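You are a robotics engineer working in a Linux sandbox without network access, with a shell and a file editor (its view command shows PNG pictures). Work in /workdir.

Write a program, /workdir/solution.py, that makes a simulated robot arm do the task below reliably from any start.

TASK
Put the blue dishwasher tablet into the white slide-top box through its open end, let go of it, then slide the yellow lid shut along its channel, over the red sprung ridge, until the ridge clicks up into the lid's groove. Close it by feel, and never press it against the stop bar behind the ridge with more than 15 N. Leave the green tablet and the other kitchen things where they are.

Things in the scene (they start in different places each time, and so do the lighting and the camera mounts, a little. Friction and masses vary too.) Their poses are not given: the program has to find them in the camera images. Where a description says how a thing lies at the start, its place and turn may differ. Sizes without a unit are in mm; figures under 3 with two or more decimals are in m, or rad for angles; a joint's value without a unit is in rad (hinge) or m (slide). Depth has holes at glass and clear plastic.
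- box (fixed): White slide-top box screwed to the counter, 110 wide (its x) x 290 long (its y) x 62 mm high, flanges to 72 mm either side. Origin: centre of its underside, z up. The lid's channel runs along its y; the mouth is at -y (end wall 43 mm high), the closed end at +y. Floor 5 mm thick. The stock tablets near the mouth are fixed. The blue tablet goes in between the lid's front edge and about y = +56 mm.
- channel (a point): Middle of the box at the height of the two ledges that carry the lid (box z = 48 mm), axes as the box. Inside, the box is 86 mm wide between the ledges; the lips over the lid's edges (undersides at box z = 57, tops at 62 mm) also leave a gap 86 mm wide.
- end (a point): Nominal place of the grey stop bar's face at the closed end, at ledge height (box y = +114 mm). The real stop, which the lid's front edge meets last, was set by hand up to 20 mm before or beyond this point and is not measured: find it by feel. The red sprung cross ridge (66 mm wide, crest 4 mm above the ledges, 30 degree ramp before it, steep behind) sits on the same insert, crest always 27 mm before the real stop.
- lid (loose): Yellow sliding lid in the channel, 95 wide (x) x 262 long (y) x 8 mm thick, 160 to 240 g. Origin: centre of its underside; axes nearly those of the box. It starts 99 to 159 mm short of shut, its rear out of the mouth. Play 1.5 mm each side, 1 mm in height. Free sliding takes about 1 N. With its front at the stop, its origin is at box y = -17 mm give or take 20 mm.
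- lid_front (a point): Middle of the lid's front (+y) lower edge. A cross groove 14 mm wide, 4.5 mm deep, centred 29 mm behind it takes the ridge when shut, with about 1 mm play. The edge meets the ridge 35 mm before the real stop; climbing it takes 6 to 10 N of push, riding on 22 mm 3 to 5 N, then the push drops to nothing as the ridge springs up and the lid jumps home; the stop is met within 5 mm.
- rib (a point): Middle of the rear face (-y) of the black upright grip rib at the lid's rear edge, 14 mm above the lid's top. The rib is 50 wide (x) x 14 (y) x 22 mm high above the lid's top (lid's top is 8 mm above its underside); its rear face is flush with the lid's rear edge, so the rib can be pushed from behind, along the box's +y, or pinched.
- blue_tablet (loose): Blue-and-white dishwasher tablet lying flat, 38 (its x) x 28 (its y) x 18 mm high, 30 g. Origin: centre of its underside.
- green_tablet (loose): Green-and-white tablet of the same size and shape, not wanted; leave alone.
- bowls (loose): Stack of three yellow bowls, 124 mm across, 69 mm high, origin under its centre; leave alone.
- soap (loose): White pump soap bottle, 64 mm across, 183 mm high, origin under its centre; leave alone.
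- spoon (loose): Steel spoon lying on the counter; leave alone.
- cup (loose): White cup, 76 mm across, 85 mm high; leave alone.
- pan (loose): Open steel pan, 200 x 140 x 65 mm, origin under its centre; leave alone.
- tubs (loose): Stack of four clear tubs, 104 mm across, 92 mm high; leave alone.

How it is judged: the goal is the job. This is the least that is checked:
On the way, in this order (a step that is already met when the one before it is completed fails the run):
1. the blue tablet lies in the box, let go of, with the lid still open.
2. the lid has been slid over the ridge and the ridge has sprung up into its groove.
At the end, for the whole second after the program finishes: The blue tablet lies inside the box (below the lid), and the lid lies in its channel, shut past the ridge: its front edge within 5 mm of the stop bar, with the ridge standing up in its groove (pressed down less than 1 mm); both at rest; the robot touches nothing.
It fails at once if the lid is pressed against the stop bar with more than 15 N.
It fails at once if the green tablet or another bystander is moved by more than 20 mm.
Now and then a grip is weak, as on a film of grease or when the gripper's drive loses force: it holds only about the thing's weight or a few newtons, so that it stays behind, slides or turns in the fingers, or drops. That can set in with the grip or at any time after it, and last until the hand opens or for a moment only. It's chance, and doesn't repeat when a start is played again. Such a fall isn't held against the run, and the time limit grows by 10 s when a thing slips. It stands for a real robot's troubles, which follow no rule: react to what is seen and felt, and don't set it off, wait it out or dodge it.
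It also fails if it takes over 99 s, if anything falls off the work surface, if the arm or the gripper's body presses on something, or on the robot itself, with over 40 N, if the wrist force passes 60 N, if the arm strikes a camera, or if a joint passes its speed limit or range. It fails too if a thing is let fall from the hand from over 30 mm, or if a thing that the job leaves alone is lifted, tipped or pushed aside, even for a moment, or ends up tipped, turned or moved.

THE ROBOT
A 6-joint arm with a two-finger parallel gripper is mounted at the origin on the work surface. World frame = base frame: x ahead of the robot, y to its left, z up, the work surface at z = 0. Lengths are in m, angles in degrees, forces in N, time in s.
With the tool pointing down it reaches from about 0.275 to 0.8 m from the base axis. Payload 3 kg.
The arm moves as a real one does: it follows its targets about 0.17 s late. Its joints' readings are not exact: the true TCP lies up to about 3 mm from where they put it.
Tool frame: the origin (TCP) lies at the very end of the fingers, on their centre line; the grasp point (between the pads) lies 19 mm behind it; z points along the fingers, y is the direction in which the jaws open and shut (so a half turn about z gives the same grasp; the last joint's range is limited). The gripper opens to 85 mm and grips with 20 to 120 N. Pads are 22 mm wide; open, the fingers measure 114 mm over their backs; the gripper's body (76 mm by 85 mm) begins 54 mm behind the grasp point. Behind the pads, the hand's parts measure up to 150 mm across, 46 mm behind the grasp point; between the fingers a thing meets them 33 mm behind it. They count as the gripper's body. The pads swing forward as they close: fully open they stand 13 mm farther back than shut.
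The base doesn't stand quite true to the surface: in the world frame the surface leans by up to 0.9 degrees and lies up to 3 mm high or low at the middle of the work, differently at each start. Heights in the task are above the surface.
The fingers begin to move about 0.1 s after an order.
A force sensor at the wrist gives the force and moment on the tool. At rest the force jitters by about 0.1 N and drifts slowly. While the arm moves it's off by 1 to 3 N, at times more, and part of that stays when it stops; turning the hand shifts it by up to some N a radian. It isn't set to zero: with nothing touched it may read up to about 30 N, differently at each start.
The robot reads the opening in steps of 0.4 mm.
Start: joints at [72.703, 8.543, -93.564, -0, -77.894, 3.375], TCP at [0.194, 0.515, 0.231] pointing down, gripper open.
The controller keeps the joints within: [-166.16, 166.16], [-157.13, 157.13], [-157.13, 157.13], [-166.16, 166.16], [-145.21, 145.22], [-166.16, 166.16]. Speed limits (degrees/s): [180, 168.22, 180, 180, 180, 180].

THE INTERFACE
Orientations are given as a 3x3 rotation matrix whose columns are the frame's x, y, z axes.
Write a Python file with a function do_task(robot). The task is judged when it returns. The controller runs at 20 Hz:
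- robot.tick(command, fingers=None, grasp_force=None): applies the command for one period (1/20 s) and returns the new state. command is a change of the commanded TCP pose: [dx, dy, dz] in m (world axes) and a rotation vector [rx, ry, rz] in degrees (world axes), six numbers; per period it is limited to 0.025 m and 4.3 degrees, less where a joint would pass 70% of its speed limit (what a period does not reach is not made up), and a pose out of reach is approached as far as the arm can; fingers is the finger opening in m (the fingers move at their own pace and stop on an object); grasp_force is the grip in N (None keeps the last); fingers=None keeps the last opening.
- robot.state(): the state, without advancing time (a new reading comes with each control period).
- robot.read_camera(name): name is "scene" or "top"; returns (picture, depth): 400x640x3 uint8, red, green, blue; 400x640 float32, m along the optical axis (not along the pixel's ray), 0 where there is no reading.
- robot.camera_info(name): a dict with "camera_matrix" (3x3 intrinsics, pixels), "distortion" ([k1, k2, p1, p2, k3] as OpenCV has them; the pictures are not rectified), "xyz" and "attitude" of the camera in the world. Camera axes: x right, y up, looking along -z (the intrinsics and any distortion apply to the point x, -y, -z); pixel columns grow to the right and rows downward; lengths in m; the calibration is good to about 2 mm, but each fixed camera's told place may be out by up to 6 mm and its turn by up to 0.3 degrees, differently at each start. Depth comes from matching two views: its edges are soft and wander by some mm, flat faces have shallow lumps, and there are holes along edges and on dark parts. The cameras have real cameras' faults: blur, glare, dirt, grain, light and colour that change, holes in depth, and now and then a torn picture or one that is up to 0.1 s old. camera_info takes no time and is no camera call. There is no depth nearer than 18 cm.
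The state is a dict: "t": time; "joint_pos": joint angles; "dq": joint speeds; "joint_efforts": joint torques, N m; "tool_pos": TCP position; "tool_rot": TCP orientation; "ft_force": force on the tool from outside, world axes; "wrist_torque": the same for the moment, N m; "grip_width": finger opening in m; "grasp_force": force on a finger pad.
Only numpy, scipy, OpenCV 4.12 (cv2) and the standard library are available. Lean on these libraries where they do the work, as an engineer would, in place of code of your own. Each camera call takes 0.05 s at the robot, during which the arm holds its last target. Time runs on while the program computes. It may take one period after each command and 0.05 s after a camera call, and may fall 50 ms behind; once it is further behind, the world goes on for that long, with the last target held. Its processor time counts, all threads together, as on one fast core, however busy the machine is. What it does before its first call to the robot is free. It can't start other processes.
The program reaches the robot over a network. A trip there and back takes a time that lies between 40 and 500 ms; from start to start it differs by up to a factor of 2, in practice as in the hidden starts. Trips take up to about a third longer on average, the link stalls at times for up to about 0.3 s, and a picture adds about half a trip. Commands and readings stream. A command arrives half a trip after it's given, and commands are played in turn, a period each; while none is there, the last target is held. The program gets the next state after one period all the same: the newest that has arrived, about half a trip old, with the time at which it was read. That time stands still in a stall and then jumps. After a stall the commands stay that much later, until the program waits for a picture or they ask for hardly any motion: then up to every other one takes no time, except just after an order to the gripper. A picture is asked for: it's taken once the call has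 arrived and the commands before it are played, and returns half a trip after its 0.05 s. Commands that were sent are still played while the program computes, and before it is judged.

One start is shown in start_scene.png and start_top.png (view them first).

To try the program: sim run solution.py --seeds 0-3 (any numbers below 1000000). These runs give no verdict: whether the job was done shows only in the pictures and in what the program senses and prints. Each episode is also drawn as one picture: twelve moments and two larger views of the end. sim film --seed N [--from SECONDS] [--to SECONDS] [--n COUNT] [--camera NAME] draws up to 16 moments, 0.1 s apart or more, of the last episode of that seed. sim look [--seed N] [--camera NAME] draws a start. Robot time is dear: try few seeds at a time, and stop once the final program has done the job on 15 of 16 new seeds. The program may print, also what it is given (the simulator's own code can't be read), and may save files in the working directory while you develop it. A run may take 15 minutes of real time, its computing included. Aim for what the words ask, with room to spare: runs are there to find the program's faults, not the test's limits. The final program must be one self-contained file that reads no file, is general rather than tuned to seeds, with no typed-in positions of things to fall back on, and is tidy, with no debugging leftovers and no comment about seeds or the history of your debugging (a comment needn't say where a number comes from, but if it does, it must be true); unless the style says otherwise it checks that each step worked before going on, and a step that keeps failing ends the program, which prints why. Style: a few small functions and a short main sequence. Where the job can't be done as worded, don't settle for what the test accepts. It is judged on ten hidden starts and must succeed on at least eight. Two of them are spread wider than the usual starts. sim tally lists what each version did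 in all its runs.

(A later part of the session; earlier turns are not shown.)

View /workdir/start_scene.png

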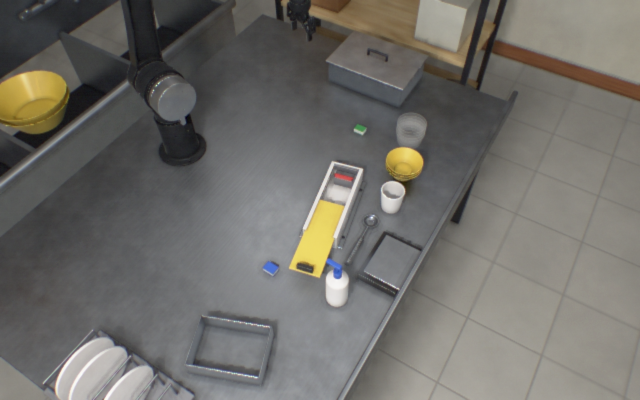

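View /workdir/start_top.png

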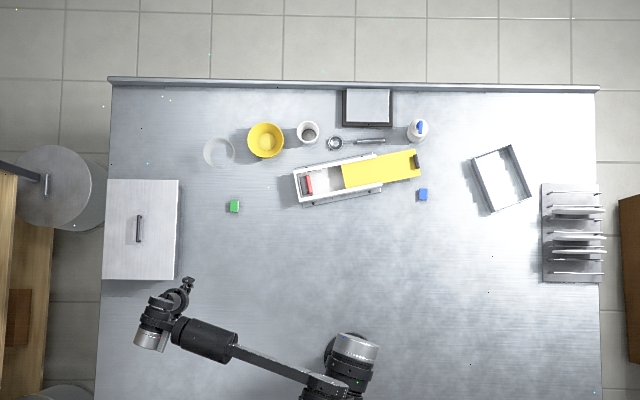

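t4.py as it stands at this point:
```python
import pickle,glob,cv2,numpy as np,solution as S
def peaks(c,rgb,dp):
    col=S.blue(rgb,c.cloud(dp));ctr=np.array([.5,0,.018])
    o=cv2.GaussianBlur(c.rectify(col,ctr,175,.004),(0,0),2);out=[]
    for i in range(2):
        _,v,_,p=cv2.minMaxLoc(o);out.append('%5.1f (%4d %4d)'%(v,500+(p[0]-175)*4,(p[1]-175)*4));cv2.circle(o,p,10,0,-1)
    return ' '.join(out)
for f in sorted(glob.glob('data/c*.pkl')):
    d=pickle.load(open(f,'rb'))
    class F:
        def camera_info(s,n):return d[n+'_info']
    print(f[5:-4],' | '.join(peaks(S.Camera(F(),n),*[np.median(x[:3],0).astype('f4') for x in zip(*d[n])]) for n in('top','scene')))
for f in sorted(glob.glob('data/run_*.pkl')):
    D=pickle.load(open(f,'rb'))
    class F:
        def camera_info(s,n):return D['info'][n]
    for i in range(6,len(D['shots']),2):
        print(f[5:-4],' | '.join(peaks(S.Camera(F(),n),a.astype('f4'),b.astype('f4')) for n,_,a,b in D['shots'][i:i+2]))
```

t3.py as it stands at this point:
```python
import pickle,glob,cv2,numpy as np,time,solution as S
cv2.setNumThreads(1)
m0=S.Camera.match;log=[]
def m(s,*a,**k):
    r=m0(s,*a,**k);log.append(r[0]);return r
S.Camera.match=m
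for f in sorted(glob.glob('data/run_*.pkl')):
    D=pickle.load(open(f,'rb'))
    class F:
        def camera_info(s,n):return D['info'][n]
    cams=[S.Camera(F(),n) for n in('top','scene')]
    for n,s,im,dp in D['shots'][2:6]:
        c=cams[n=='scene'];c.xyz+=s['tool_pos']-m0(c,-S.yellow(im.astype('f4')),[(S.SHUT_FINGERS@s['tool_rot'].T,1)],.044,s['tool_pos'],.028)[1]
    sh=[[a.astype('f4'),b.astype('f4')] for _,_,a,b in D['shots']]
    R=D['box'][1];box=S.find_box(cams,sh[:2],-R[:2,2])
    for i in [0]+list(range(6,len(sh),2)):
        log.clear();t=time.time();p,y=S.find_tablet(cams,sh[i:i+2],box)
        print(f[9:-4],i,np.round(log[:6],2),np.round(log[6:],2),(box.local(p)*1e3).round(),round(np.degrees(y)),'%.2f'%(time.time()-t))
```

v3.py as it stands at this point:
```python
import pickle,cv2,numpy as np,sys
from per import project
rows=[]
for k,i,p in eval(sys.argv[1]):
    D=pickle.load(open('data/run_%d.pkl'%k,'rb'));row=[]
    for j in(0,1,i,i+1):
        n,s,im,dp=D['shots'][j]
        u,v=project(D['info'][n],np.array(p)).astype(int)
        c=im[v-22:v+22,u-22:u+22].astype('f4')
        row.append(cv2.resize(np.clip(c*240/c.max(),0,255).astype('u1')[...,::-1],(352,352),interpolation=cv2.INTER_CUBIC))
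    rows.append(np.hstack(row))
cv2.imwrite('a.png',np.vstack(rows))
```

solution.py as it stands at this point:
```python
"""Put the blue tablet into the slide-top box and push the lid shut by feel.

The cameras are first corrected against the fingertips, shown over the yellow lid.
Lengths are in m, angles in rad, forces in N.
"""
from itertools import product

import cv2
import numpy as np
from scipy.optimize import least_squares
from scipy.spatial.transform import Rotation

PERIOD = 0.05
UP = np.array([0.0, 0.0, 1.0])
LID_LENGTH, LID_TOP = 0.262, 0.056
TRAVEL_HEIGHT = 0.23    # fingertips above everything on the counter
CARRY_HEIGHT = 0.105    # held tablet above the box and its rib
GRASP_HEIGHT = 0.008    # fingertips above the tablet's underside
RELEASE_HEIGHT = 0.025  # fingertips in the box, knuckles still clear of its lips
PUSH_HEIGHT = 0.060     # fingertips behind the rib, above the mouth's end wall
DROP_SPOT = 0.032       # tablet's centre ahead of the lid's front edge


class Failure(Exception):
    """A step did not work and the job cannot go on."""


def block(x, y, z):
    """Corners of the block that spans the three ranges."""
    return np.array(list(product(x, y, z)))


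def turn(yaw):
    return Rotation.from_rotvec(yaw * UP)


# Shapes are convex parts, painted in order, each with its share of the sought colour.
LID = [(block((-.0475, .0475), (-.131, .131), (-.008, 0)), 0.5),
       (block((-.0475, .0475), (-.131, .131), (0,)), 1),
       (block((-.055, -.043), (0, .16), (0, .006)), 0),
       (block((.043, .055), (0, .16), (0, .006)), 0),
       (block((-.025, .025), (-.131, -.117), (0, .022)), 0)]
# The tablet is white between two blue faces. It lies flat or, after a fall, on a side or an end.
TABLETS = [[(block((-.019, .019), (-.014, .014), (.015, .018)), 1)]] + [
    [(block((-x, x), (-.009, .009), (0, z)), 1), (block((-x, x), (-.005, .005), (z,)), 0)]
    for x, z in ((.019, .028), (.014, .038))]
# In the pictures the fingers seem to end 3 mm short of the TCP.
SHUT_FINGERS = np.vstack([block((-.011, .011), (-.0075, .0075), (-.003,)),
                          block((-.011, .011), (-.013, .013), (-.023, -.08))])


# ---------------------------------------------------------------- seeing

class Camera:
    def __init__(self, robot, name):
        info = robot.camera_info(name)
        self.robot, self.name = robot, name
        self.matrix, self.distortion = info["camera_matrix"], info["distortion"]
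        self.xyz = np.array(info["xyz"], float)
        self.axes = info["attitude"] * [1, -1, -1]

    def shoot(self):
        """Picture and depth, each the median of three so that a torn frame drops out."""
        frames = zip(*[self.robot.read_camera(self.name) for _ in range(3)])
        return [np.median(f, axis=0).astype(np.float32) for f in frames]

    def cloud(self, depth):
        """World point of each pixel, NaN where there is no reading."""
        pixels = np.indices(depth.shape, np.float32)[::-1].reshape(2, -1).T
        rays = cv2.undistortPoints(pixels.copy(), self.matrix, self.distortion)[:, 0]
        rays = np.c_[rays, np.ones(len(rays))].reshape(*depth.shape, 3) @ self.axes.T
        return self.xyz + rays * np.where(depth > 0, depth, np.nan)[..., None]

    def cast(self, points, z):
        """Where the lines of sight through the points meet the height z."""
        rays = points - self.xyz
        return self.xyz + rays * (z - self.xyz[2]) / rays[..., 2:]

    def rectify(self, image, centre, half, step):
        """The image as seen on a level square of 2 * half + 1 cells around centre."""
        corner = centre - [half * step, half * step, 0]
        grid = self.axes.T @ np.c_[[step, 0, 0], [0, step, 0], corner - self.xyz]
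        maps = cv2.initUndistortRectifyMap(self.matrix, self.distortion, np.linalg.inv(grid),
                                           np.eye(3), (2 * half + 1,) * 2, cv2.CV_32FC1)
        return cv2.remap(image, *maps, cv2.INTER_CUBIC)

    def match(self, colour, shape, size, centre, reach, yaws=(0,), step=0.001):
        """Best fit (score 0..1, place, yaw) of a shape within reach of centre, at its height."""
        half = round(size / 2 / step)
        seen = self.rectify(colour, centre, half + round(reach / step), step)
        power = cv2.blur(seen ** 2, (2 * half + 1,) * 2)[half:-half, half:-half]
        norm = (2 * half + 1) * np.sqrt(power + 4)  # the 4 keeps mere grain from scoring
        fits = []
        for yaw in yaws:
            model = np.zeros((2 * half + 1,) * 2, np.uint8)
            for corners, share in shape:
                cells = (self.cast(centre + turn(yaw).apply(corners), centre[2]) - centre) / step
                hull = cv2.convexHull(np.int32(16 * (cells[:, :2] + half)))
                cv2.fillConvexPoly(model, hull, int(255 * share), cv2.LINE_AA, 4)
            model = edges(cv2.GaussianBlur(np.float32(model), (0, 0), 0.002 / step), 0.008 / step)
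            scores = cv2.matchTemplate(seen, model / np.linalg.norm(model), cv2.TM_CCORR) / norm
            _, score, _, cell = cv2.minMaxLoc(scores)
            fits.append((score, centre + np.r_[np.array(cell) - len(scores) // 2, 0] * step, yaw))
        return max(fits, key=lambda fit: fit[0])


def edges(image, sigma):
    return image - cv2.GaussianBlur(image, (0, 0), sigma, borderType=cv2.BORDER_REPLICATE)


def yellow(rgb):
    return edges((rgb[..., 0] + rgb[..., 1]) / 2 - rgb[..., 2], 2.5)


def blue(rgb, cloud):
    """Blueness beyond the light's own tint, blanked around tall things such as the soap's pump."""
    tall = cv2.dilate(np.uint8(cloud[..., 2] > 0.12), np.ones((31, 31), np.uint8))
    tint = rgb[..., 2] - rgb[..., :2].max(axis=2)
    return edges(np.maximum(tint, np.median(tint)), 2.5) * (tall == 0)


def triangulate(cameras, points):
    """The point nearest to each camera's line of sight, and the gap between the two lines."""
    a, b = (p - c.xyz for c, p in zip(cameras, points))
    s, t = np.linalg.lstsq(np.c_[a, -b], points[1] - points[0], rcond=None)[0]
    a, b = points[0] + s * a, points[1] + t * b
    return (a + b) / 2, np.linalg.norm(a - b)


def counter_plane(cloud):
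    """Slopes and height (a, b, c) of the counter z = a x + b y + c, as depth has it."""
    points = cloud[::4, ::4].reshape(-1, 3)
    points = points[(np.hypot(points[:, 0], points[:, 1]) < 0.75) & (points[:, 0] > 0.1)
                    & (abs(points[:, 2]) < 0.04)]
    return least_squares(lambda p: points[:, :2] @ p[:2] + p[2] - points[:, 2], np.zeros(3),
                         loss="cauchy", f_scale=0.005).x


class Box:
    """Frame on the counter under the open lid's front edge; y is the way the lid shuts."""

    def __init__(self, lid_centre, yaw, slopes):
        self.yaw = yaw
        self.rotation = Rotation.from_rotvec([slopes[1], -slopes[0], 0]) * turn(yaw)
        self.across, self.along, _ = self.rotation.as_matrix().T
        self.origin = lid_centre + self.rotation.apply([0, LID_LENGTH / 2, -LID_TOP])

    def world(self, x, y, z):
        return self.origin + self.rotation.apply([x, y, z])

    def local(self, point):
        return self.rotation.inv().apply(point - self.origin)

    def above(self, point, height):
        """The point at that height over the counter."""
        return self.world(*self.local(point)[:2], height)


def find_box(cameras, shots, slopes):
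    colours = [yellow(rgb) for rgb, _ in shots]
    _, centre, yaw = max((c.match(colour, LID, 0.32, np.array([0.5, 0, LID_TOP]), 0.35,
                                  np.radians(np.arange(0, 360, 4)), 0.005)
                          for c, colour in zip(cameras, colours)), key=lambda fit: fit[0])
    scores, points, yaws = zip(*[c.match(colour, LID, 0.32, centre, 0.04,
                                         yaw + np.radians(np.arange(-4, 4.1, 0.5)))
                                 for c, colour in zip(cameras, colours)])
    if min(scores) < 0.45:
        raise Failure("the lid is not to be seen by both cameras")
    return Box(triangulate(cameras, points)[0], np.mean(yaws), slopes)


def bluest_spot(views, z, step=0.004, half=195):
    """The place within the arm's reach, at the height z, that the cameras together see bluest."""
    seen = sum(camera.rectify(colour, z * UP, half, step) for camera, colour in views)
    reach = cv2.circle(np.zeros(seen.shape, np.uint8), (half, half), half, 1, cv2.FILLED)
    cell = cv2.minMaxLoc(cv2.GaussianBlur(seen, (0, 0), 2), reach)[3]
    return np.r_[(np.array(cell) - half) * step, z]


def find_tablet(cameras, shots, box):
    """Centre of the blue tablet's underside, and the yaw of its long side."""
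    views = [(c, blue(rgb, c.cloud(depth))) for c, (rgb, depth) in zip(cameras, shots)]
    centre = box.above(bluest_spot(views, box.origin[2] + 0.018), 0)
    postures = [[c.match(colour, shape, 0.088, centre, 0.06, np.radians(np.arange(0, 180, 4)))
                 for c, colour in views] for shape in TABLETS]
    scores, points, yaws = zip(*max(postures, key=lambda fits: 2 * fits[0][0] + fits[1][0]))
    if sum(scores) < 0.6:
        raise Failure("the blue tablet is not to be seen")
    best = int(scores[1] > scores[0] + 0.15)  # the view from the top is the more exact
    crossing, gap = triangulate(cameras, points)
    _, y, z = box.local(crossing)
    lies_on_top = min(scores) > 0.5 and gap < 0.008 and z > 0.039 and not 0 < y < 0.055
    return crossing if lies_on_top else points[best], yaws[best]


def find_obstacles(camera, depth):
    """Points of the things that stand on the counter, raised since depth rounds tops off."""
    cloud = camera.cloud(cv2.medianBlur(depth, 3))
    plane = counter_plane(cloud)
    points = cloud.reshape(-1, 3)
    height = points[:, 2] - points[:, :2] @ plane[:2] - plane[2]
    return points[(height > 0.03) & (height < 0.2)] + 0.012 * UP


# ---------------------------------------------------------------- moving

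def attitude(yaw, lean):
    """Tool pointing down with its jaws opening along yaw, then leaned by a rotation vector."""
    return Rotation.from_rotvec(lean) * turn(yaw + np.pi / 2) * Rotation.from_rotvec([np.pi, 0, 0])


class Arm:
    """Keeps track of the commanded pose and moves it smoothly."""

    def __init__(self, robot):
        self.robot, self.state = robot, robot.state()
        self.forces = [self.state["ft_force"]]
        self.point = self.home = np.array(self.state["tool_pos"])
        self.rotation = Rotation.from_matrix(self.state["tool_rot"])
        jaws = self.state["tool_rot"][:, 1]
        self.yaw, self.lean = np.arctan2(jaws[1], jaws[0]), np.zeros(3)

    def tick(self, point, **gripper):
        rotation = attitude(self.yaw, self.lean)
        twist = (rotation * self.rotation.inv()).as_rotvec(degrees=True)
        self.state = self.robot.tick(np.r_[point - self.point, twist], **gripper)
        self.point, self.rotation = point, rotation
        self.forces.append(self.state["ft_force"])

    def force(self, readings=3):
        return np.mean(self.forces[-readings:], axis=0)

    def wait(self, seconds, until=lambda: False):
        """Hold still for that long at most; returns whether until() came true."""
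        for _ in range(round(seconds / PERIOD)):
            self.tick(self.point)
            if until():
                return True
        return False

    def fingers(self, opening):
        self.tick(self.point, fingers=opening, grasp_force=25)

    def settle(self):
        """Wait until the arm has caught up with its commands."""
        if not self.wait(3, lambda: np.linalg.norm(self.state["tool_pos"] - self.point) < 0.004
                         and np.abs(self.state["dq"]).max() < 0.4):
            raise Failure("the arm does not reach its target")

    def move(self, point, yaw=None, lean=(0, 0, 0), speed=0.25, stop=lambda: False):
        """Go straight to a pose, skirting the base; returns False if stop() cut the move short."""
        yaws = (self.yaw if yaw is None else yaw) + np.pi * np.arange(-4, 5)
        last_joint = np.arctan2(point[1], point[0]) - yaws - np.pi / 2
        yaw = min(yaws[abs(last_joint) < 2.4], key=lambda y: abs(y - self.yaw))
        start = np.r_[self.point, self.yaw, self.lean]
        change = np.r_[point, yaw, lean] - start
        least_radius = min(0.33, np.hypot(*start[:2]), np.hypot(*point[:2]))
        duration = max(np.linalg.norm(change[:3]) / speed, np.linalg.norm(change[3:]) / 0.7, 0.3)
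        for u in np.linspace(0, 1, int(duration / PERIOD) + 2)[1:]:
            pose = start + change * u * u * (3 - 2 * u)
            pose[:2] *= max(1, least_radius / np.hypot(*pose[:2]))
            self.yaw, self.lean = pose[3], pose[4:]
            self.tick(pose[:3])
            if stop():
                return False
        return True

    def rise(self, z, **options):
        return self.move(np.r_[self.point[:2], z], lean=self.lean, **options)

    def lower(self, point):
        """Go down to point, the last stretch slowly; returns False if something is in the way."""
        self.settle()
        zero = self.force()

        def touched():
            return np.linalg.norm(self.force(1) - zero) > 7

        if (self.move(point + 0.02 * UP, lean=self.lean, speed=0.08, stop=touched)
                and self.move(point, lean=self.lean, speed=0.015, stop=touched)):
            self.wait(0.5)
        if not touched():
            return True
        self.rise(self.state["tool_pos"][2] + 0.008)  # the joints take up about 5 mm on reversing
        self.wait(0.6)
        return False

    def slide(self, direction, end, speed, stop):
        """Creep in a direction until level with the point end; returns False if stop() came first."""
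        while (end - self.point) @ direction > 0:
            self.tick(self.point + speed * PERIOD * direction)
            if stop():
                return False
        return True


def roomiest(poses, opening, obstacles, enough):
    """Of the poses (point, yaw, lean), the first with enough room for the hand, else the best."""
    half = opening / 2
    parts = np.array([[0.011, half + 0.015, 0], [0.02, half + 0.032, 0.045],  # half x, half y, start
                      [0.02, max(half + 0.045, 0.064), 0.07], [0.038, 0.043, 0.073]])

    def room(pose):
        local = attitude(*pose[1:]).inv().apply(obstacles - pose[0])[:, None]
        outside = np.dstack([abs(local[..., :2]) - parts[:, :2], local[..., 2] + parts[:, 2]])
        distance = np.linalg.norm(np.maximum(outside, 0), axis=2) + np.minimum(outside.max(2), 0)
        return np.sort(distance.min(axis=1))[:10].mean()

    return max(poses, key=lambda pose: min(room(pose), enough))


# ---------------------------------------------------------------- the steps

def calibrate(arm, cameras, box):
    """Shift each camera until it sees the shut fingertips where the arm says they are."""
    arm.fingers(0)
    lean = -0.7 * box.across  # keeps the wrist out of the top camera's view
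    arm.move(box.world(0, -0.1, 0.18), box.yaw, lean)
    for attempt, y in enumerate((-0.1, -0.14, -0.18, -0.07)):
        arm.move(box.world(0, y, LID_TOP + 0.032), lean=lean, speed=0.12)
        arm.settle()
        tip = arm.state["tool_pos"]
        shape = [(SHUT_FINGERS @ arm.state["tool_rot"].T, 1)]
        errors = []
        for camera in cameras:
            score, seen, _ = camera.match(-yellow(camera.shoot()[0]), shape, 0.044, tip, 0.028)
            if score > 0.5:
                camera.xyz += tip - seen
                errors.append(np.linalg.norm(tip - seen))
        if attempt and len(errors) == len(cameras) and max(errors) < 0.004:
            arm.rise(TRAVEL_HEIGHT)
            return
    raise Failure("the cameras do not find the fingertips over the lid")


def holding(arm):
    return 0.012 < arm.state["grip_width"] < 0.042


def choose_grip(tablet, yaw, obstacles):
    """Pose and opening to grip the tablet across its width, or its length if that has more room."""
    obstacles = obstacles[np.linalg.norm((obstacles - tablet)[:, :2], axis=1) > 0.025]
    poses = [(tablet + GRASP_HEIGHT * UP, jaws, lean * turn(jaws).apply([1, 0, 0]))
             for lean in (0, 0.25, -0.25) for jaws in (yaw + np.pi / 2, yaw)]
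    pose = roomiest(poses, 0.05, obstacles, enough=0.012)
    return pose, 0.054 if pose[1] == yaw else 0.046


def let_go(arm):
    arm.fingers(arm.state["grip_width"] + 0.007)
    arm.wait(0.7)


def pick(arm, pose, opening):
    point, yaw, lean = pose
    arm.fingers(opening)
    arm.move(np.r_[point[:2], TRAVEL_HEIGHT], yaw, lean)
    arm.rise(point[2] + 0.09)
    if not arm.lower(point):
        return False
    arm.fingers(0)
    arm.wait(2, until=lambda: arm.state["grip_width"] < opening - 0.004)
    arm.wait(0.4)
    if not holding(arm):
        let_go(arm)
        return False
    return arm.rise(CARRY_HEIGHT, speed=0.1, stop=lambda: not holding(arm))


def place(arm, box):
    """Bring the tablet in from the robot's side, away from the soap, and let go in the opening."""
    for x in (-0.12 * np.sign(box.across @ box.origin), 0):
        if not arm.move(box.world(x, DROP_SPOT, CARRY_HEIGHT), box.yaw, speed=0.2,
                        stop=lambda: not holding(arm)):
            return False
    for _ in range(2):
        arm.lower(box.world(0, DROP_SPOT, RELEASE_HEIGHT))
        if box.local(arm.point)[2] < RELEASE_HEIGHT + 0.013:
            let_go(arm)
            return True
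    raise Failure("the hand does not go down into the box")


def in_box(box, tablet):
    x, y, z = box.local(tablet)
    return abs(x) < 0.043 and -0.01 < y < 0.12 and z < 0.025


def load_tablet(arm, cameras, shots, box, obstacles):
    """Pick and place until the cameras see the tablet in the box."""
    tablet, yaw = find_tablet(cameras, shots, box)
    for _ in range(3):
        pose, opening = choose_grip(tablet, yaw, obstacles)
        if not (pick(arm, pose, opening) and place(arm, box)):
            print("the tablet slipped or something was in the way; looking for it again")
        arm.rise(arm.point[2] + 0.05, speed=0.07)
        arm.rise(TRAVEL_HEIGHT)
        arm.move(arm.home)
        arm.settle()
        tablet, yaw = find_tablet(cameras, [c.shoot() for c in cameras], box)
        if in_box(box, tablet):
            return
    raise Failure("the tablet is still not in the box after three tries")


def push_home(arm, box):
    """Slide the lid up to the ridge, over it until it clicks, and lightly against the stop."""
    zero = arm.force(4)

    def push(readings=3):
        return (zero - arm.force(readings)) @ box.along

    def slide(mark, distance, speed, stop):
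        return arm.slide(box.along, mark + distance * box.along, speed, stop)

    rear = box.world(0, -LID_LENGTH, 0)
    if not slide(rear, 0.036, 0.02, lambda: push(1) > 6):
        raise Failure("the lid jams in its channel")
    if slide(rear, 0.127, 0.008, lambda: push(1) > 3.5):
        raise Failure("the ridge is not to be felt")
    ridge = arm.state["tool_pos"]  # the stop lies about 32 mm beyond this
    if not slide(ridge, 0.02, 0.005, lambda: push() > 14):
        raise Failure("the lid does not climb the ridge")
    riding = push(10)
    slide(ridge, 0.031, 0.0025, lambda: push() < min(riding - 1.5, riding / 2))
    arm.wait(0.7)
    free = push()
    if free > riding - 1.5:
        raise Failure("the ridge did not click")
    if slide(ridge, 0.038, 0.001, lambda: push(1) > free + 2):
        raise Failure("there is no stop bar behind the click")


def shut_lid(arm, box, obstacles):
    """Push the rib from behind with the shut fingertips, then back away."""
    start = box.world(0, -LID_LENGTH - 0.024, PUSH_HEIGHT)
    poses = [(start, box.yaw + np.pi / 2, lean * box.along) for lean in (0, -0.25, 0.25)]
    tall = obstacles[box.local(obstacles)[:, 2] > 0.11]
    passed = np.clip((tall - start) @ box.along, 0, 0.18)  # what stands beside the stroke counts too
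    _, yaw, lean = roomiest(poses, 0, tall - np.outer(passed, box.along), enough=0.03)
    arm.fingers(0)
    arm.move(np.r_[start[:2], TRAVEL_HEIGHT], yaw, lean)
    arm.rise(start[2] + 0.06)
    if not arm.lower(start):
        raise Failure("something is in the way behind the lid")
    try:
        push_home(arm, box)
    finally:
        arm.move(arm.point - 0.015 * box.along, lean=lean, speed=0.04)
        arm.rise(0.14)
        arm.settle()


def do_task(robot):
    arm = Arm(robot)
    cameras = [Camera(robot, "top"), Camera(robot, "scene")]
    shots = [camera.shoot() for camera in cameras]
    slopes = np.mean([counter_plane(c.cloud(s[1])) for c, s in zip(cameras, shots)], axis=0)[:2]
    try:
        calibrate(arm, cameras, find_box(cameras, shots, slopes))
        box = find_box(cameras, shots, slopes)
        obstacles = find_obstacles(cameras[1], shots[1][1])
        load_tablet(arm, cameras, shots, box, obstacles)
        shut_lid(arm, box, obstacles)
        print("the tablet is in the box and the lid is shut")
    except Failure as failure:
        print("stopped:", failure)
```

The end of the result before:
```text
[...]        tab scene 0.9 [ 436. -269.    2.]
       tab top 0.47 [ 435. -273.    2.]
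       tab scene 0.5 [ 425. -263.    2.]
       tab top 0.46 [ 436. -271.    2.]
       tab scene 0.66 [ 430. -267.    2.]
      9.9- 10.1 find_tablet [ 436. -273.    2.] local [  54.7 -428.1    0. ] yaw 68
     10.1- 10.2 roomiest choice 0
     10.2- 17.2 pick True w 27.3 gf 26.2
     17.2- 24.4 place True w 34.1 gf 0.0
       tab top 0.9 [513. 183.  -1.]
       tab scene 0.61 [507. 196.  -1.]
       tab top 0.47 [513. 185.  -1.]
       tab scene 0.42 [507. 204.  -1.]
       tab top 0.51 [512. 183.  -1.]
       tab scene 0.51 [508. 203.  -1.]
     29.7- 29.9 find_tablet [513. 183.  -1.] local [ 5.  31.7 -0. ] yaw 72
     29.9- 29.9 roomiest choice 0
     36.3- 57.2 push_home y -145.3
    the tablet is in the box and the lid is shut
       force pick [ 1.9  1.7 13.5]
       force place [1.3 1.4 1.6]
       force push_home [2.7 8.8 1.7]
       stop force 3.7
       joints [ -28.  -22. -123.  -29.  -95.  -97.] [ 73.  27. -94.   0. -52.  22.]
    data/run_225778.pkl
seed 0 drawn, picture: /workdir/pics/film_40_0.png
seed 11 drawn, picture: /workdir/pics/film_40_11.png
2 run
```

```bash
cd /workdir; python3 t4.py | grep -E "252398|225778"; python3 - <<'E'
s=open('solution.py').read()
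a=s.index('def bluest_spot(');b=s.index('    if sum(scores) < 0.6')
s=s[:a]+'''def bluest_spot(camera, colour, z, step=0.004, half=190):
    """The bluest place at the height z, ahead of the base and within the arm's reach."""
    seen = cv2.GaussianBlur(camera.rectify(colour, z * UP, half, step), (0, 0), 2)
    y, x = (np.indices(seen.shape) - half) * step
    best = np.argmax(seen * (x > 0.15) * (np.hypot(x, y) < half * step))
    return np.array([x.flat[best], y.flat[best], z])


def find_tablet(cameras, shots, box):
    """Centre of the blue tablet's underside, and the yaw of its long side."""
    views = [(c, blue(rgb, c.cloud(depth))) for c, (rgb, depth) in zip(cameras, shots)]
    spots = [box.above(bluest_spot(*view, box.origin[2] + 0.018), 0) for view in views]
    guesses = [[c.match(colour, shape, 0.088, spot, 0.06, np.radians(np.arange(0, 180, 4)))
                for c, colour in views] for spot in spots for shape in TABLETS]
    scores, points, yaws = zip(*max(guesses, key=lambda fits: 2 * fits[0][0] + fits[1][0]))
'''+s[b:]
open('solution.py','w').write(s)
E
python3 t3.py;  python3 t2.py | sed 's/\[\[.*\]\]//' | tr -d '\n' | sed 's/c[x0-9]_/\n/g' | sed 's/green \[[^]]*\]//'; python3 v3.py "[(252398,6,(.635,.19,.02))]"
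```

View /workdir/a.png

```text
c3_252398  10.6 ( 536 -236)   0.5 ( 948  524) |   8.7 ( 524 -232)   3.0 ( 920   52)
cx_225778   6.5 ( 420 -276)   3.5 ( 432  -96) |  11.6 ( 432 -272)   3.0 ( 240  656)
run_225778  16.3 ( 500  180)   3.3 ( 432  -96) |  17.4 ( 508  184)   3.0 ( 240  656)
run_252398   2.9 ( 640  196)   0.6 ( 952  588) |   8.8 ( 624  212)   2.9 ( 920   48)
225778 0 [0.8  0.9  0.47 0.5  0.46 0.66] [0.8  0.89 0.47 0.5  0.45 0.66] [  54. -427.    0.] 68 0.38
225778 6 [0.9  0.61 0.47 0.42 0.51 0.52] [0.9  0.61 0.47 0.42 0.51 0.51] [ 5. 32. -0.] 72 0.38
227946 0 [0.87 0.91 0.45 0.45 0.54 0.44] [0.87 0.91 0.45 0.45 0.54 0.44] [  17. -370.    0.] 100 0.35
227946 6 [0.65 0.83 0.41 0.41 0.55 0.53] [0.66 0.83 0.41 0.42 0.54 0.54] [  -5. -145.   55.] 92 0.35
227946 8 [0.85 0.77 0.4  0.54 0.44 0.62] [0.85 0.77 0.4  0.54 0.44 0.62] [ 1. 33. -0.] 172 0.37
234553 0 [0.87 0.86 0.45 0.73 0.51 0.46] [0.87 0.86 0.45 0.73 0.51 0.46] [-140.  217.    0.] 40 0.35
234553 6 [0.61 0.46 0.67 0.74 0.66 0.59] [0.61 0.46 0.67 0.74 0.66 0.59] [-162.   53.    0.] 80 0.38
234553 8 [0.68 0.55 0.7  0.58 0.69 0.47] [0.68 0.55 0.7  0.58 0.69 0.47] [ 1. 32. -0.] 68 0.37
243045 0 [0.77 0.88 0.39 0.47 0.42 0.53] [0.77 0.88 0.39 0.47 0.42 0.52] [ -57. -563.   -0.] 164 0.35
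243045 6 [0.83 0.53 0.46 0.44 0.55 0.49] [0.83 0.53 0.46 0.44 0.55 0.48] [ 0. 28. -0.] 68 0.35
243088 0 [0.86 0.84 0.48 0.46 0.52 0.67] [0.86 0.84 0.48 0.46 0.52 0.67] [147. 304.   0.] 96 0.36
243088 6 [0.83 0.38 0.44 0.54 0.5  0.47] [0.83 0.38 0.44 0.54 0.5  0.47] [26. 31. -0.] 164 0.37
247174 0 [0.87 0.9  0.46 0.5  0.54 0.61] [0.87 0.9  0.46 0.5  0.54 0.6 ] [-216. -575.   -0.] 136 0.37
247174 6 [0.87 0.53 0.48 0.5  0.46 0.52] [0.87 0.53 0.48 0.5  0.47 0.51] [-1. 34. -0.] 116 0.37
252398 0 [0.86 0.82 0.45 0.42 0.5  0.39] [0.86 0.82 0.45 0.42 0.5  0.39] [  30. -410.   -0.] 164 0.37
252398 6 [0.46 0.55 0.25 0.4  0.31 0.54] [0.46 0.54 0.25 0.4  0.31 0.54] [ 1. 32.  0.] 84 0.38
254585 0 [0.87 0.89 0.46 0.5  0.51 0.61] [0.87 0.89 0.46 0.5  0.51 0.61] [-148. -539.   -0.] 68 0.36
254585 6 [0.87 0.52 0.44 0.61 0.52 0.45] [0.87 0.52 0.45 0.6  0.52 0.44] [ 3. 33. -0.] 8 0.38
271178 0 [0.85 0.87 0.44 0.46 0.52 0.44] [0.85 0.87 0.44 0.46 0.52 0.44] [-317. -528.    0.] 124 0.38
271178 6 [0.87 0.43 0.46 0.41 0.45 0.39] [0.   0.38 0.   0.32 0.   0.31] [ 6. 30.  0.] 100 0.35

238680   [ -28. -398.    0.] false [0.11 0.13 0.11 0.14 0.14 0.12 0.06 0.2  0.09 0.17 0.07 0.18]
266933   [ 72. 273.  -0.] false [0.13 0.16 0.14 0.14 0.14 0.14 0.01 0.3  0.01 0.23 0.01 0.22]
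219434   [-115.  335.    0.] false [0.13 0.22 0.11 0.31 0.14 0.23 0.07 0.29 0.06 0.41 0.06 0.42]
252398   [-109.  251.    0.] false [0.06 0.14 0.06 0.15 0.06 0.17 0.06 0.27 0.06 0.27 0.06 0.22]
244893   [ -41. -405.   -0.] false [0.25 0.24 0.38 0.2  0.32 0.21 0.2  0.37 0.17 0.41 0.16 0.39]
258507   [   9. -516.   -0.] false [0.1  0.24 0.1  0.22 0.11 0.2  0.1  0.29 0.08 0.27 0.08 0.3 ]
212641   [  25. -371.   -0.] false [0.18 0.18 0.17 0.1  0.17 0.11 0.2  0.25 0.18 0.22 0.17 0.23]
222014   [-94. 226.   0.] false [0.27 0.18 0.29 0.17 0.26 0.17 0.   0.22 0.   0.2  0.   0.21]
225778   [-97. 195.   0.] false [0.42 0.1  0.47 0.14 0.42 0.1  0.03 0.33 0.03 0.28 0.03 0.29]
227946   [-85. 418.  -0.] false [0.09 0.23 0.09 0.31 0.09 0.24 0.06 0.19 0.09 0.16 0.08 0.15]
234553   [ 138. -410.    0.] false [0.09 0.12 0.07 0.11 0.08 0.1  0.03 0.14 0.03 0.15 0.03 0.15]
243045   [-245.  325.    0.] false [0.08 0.06 0.1  0.06 0.11 0.06 0.01 0.23 0.01 0.23 0.02 0.24]
243088   [  31. -421.    0.] false [0.24 0.15 0.21 0.23 0.21 0.21 0.06 0.32 0.08 0.25 0.1  0.31]
245401   [   7. -387.   -0.] false [0.15 0.09 0.12 0.09 0.12 0.1  0.04 0.21 0.04 0.32 0.04 0.3 ]
247174   [ 41. 238.  -0.] false [0.12 0.18 0.11 0.23 0.11 0.2  0.01 0.33 0.01 0.35 0.01 0.4 ]
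251164   [ -11. -303.   -0.] false [0.15 0.12 0.19 0.13 0.19 0.1  0.14 0.23 0.16 0.19 0.15 0.17]
254585   [ -1. 292.  -0.] false [0.08 0.28 0.07 0.29 0.1  0.29 0.08 0.28 0.07 0.29 0.1  0.29]
263519   [-99. 374.   0.] false [0.12 0.08 0.08 0.09 0.08 0.08 0.07 0.3  0.08 0.33 0.09 0.27]
271178   [ 24. 261.  -0.] false [0.19 0.06 0.18 0.05 0.17 0.05 0.   0.32 0.   0.28 0.   0.31]
279884   [  1. 224.   0.] false [0.08 0.19 0.06 0.28 0.07 0.22 0.01 0.38 0.01 0.32 0.01 0.35]
291509   [  -9. -440.    0.] false [0.28 0.24 0.2  0.26 0.2  0.26 0.16 0.24 0.12 0.35 0.11 0.25]
297973   [-99. 243.  -0.] false [0.13 0.16 0.1  0.24 0.1  0.21 0.06 0.17 0.06 0.15 0.06 0.14]
299412   [-62. 261.  -0.] false [0.14 0.07 0.16 0.07 0.16 0.06 0.11 0.22 0.1  0.27 0.12 0.22]
301089   [  -4. -378.   -0.] false [0.06 0.04 0.08 0.04 0.08 0.04 0.07 0.11 0.06 0.12 0.07 0.11]
```

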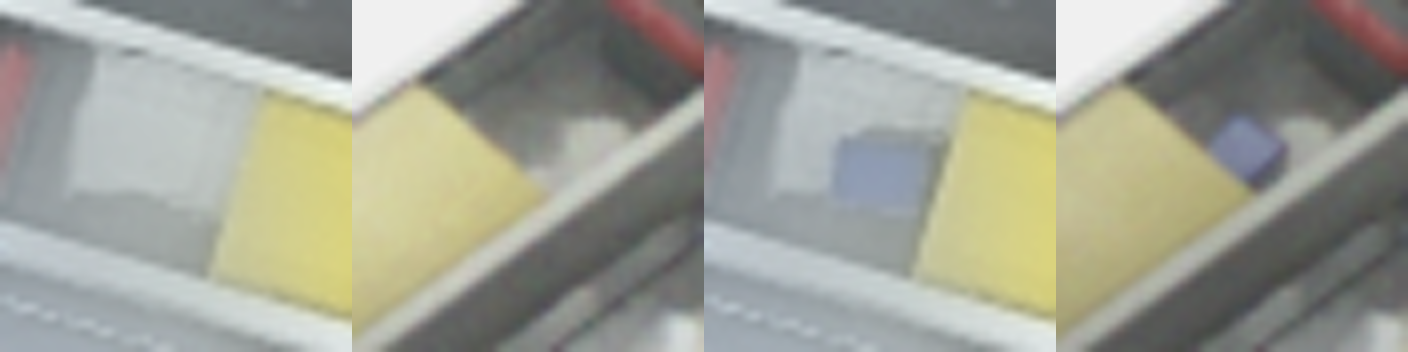

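```bash
cd /workdir; python3 - <<'E'
s=open('solution.py').read()
def rep(a,b):
    global s
    assert s.count(a)==1,a
    s=s.replace(a,b)
rep("if sum(scores) < 0.6:","if sum(scores) < 0.7:")
e='''def edges(image, sigma):
    return image - cv2.GaussianBlur(image, (0, 0), sigma, borderType=cv2.BORDER_REPLICATE)


'''
rep(e,"")
rep("class Camera:\n",e+"class Camera:\n")
rep('''    parts = np.array([[0.011, half + 0.015, 0], [0.02, half + 0.032, 0.045],  # half x, half y, start
''','''    # Fingers, knuckles, links, body: half x, half y, and how far behind the TCP each begins.
    parts = np.array([[0.011, half + 0.015, 0], [0.02, half + 0.032, 0.045],
''')
rep('"""Creep in a direction until level with the point end; returns False if stop() came first."""','"""Creep along until level with the point end; returns False if stop() came first."""')
rep("  # what stands beside the stroke counts too","  # along the whole stroke")
rep('''def find_box(cameras, shots, slopes):
''','''def find_box(cameras, shots, slopes):
    """Search the workspace for the lid, then fit it finely in each camera."""
''')
rep('''def pick(arm, pose, opening):
''','''def pick(arm, pose, opening):
    """Grip the tablet and lift it; returns False if it did not come along."""
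''')
open('solution.py','w').write(s)
E
awk 'length>100' solution.py; wc -l solution.py; sim run solution.py --seeds 100-107
```

```text
470 solution.py
seed 100: ran (65.55 s, 1.29 s of it while the program computed)
  peaks (forces smoothed over 0.04 s; joint_speed as a share of its limit): {'wrist_N': 11.35, 'joint_speed': 0.38}
  printed:
    the tablet is in the box and the lid is shut
seed 101: ran (63.35 s, 1.28 s of it while the program computed)
  peaks (forces smoothed over 0.04 s; joint_speed as a share of its limit): {'wrist_N': 8.23, 'joint_speed': 0.29}
  printed:
    the tablet is in the box and the lid is shut
seed 102: ran (70.72 s, 1.26 s of it while the program computed)
  peaks (forces smoothed over 0.04 s; joint_speed as a share of its limit): {'wrist_N': 8.68, 'joint_speed': 0.38}
  printed:
    the tablet is in the box and the lid is shut
seed 103: ran (40.87 s, 1.26 s of it while the program computed)
  peaks (forces smoothed over 0.04 s; joint_speed as a share of its limit): {'wrist_N': 36.38, 'joint_speed': 0.41}
  printed:
    stopped: something is in the way behind the lid
seed 104: ran (63.78 s, 1.27 s of it while the program computed)
  peaks (forces smoothed over 0.04 s; joint_speed as a share of its limit): {'wrist_N': 9.2, 'joint_speed': 0.4}
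  printed:
    the tablet is in the box and the lid is shut
seed 105: ran (69.39 s, 1.19 s of it while the program computed)
  peaks (forces smoothed over 0.04 s; joint_speed as a share of its limit): {'wrist_N': 9.56, 'joint_speed': 0.29}
  printed:
    the tablet is in the box and the lid is shut
seed 106: ran (66.99 s, 1.26 s of it while the program computed)
  peaks (forces smoothed over 0.04 s; joint_speed as a share of its limit): {'wrist_N': 10.23, 'joint_speed': 0.29}
  printed:
    the tablet is in the box and the lid is shut
seed 107: ran (76.33 s, 1.6 s of it while the program computed)
  peaks (forces smoothed over 0.04 s; joint_speed as a share of its limit): {'wrist_N': 8.97, 'joint_speed': 0.37}
  printed:
    the tablet slipped or something was in the way; looking for it again
    the tablet is in the box and the lid is shut
seed 100 drawn, picture: /workdir/pics/film_48_100.png
seed 101 drawn, picture: /workdir/pics/film_48_101.png
seed 102 drawn, picture: /workdir/pics/film_48_102.png
seed 103 drawn, picture: /workdir/pics/film_48_103.png
seed 104 drawn, picture: /workdir/pics/film_48_104.png
seed 105 drawn, picture: /workdir/pics/film_48_105.png
seed 106 drawn, picture: /workdir/pics/film_48_106.png
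seed 107 drawn, picture: /workdir/pics/film_48_107.png
8 run
```

View /workdir/pics/film_48_103.png

```bash
cd /workdir; cat solution.py tail.py > dev.py; sim film --seed 103 --from 38 --to 40.8 --n 6; sim run dev.py --seeds 103 | grep -v "tab "
```

View /workdir/pics/film_48_107.png

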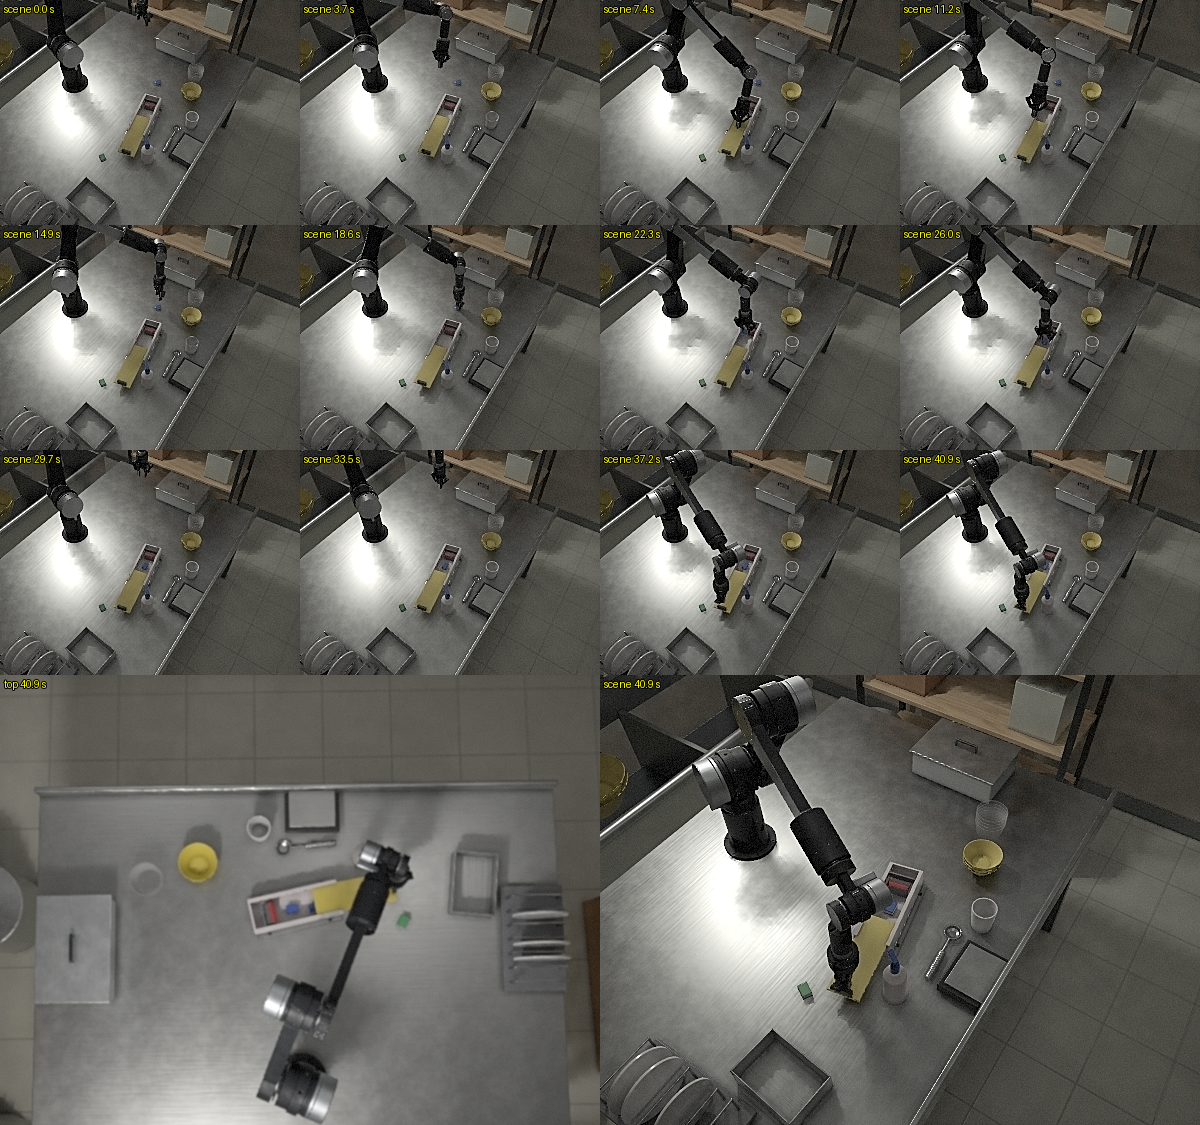

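```text
picture: /workdir/pics/part_3_103.png
seed 103: ran (41.02 s, 1.39 s of it while the program computed)
  peaks (forces smoothed over 0.04 s; joint_speed as a share of its limit): {'wrist_N': 35.65, 'joint_speed': 0.41}
  printed:
      1.6-  1.9 find_box origin [551.1  -5.1 -27.2] yaw 12.8
       cal top 0.78 [ 1. 17.]
       cal scene 0.87 [  2. -12.]
       cal top 0.78 [1. 0.]
       cal scene 0.86 [0. 1.]
      1.9- 10.9 calibrate None w 0.0 gf 0.0
     10.9- 11.2 find_box origin [553.1 -14.2  -0.8] yaw 12.5
     11.2- 11.6 find_tablet [458. 303.  -1.] local [-24.  330.3   0. ] yaw 56
     11.6- 11.6 roomiest choice 0
     11.6- 19.3 pick True w 27.3 gf 25.8
     19.3- 25.9 place True w 34.1 gf 0.0
     32.0- 32.4 find_tablet [545.  19.  -1.] local [-0.5 34.2 -0. ] yaw 100
     32.4- 32.4 roomiest choice 0
    stopped: something is in the way behind the lid
       force pick [ 1.6  1.3 12.5]
       force place [1.6 2.2 1.1]
       joints [ -23.  -13. -120.  -52.  -82.  -99.] [ 73.  35. -70.   0. -53.   3.]
    data/run_236811.pkl
seed 103 drawn, picture: /workdir/pics/film_49_103.png
1 run
```

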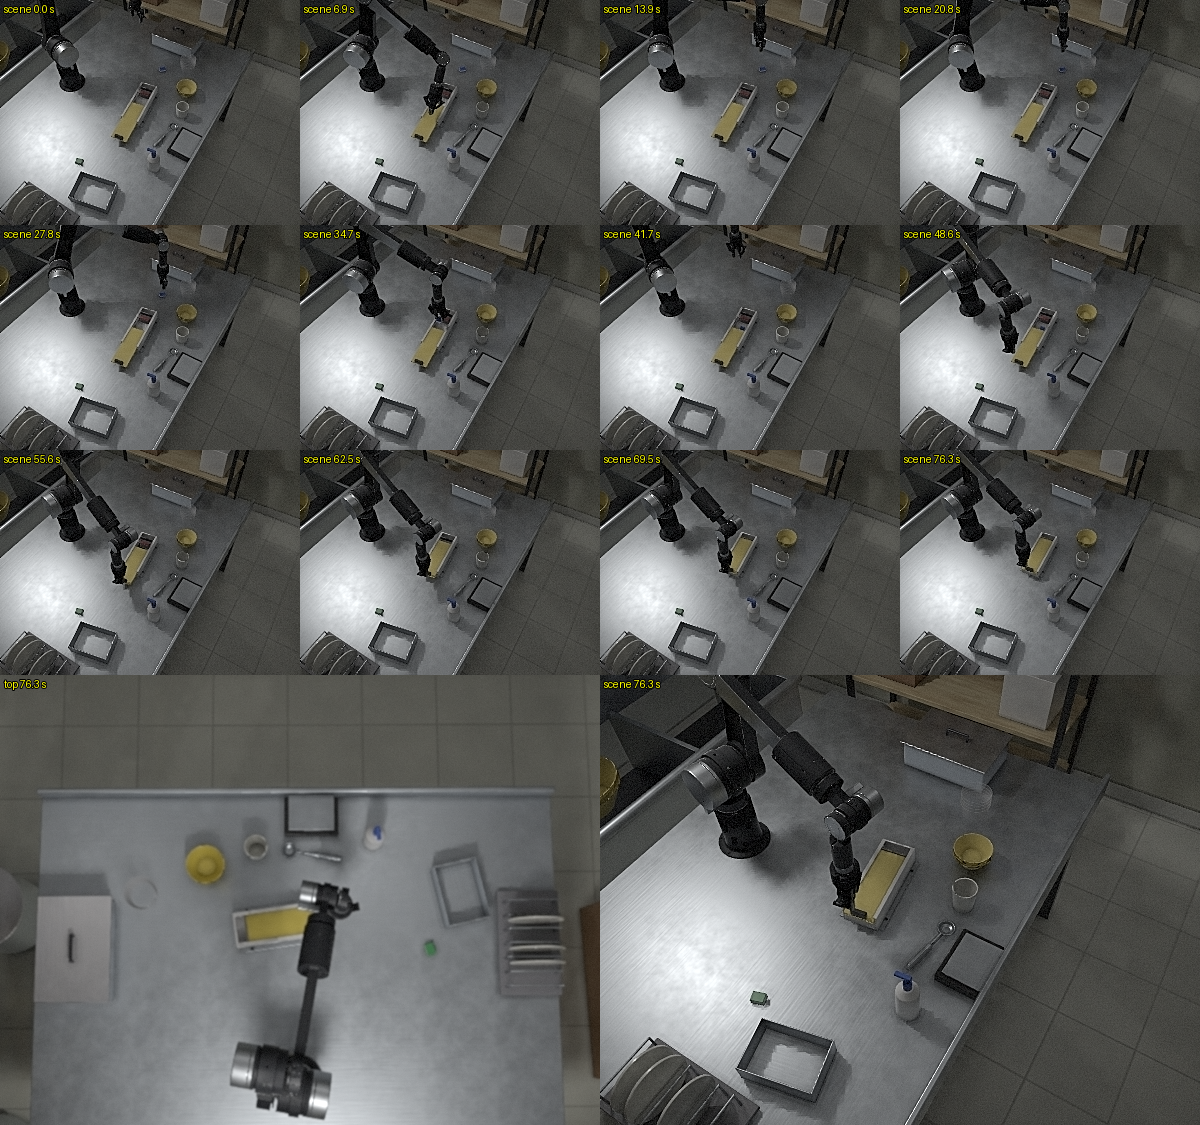

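```bash
cd /workdir; python3 - <<'E'
import pickle,numpy as np,cv2,solution as S
np.set_printoptions(linewidth=200,suppress=True)
D=pickle.load(open('data/run_236811.pkl','rb'));o,R=D['box'];L=D['log']
f0=L[-70][2]['ft_force']
for t,p,s in L[-75::3]:print(s['t'],((p-o)@R*1e3).round(1),((s['tool_pos']-o)@R*1e3).round(1),((s['ft_force']-f0)@R).round(1),round(s['grip_width']*1e3,1))
class F:
    def camera_info(s,n):return D['info'][n]
cams=[S.Camera(F(),n) for n in('top','scene')]
for n,s,im,dp in D['shots'][2:6]:
    c=cams[n=='scene'];c.xyz+=s['tool_pos']-c.match(-S.yellow(im.astype('f4')),[(S.SHUT_FINGERS@s['tool_rot'].T,1)],.044,s['tool_pos'],.028)[1]
rows=[]
for i in(0,6):
  row=[]
  for k in(0,1):
    ctr=o+R@[0,-.08,.056];im=cams[k].rectify(D['shots'][i+k][2],ctr,320,.00075).copy()
    q=(np.array([[-.0475,0,.056],[.0475,0,.056],[.0475,-.262,.056],[-.0475,-.262,.056]])@R.T+o-ctr)[:,:2]/.00075+320
    cv2.polylines(im,[q.astype('i4')],True,(255,0,255));row.append(im[:,120:520])
  rows+=row
cv2.imwrite('a.png',np.hstack(rows)[...,::-1])
E
```

View /workdir/a.png

```text
35.825 [  -1.3 -274.   231.1] [ -15.9 -223.9  235. ] [-0.8 -0.8 -0.4] 0.0
35.9917 [   1.4 -283.9  231.1] [  -8.5 -252.5  234.9] [ 0.4 -1.6 -0.4] 0.0
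36.1417 [   1.8 -285.9  227.2] [  -3.8 -270.9  234.6] [-1.5 -0.5 -0.1] 0.0
36.2917 [   1.4 -285.9  184.7] [  -0.5 -281.7  233.8] [-0.4 -0.7  0.1] 0.0
36.425 [   0.8 -285.9  134. ] [   0.5 -284.5  228.8] [-0.7 -0.1  1. ] 0.0
36.5917 [   0.7 -286.   120. ] [   4.  -287.3  193.9] [-1.3 -0.4  0.5] 0.0
36.7333 [   0.7 -286.   120. ] [   2.4 -286.6  148.9] [-0.7  0.  -1.9] 0.0
36.8833 [   0.7 -286.   120. ] [   1.2 -285.9  126.5] [-0.7 -0.6 -1.1] 0.0
37.0417 [   0.7 -286.   120. ] [   1.7 -286.3  123.6] [-0.5 -0.6  0.3] 0.0
37.1833 [   0.7 -286.   120. ] [   1.4 -286.1  122.4] [-0.4 -0.6  0.4] 0.0
37.3417 [   0.6 -286.   119.1] [   1.  -285.9  121.3] [-0.4 -0.3  0. ] 0.0
37.4833 [   0.5 -286.   108. ] [   0.9 -285.8  120.8] [-0.5 -0.6  0.2] 0.0
37.6417 [   0.4 -286.    92. ] [   1.  -285.9  119.8] [-0.2 -0.5  0.5] 0.0
37.7917 [   0.2 -286.    80.9] [   1.1 -286.   111.5] [-0.4 -0.5  0.2] 0.0
37.9333 [   0.2 -286.    79.7] [   0.5 -285.7   97.2] [-0.3 -0.   0.2] 0.0
38.0833 [   0.2 -286.    78.2] [   0.  -285.5   84.3] [-0.3 -0.9 -0.5] 0.0
38.2417 [   0.2 -286.    75.8] [   0.2 -285.6   80.5] [-0.5 -0.4  0.1] 0.0
38.3833 [   0.1 -286.    72.7] [   0.6 -285.9   79.6] [-0.6 -0.2  0.2] 0.0
38.5417 [   0.1 -286.    69.4] [   0.5 -285.8   77.2] [-0.3 -0.7 -0.2] 0.0
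38.6833 [   0.1 -286.    68.5] [   0.6 -286.    75.4] [-3.5  0.3 14. ] -0.0
38.8417 [   0.2 -286.    79.5] [   0.8 -286.3   74.4] [-8.4  3.8 29.4] -0.0
38.9917 [   0.3 -286.    83.8] [   0.8 -286.5   73.9] [-7.9  7.3 34.1] -0.0
39.1333 [   0.3 -286.    83.8] [   0.6 -286.3   74.1] [-1.5  3.  28.4] -0.0
39.2667 [   0.3 -286.    83.8] [   0.1 -285.9   75.7] [ 3.6 -1.6  9.3] -0.0
39.425 [   0.3 -286.    83.8] [  -0.6 -285.5   75.9] [ 2.9 -3.1  7.7] 0.0
```

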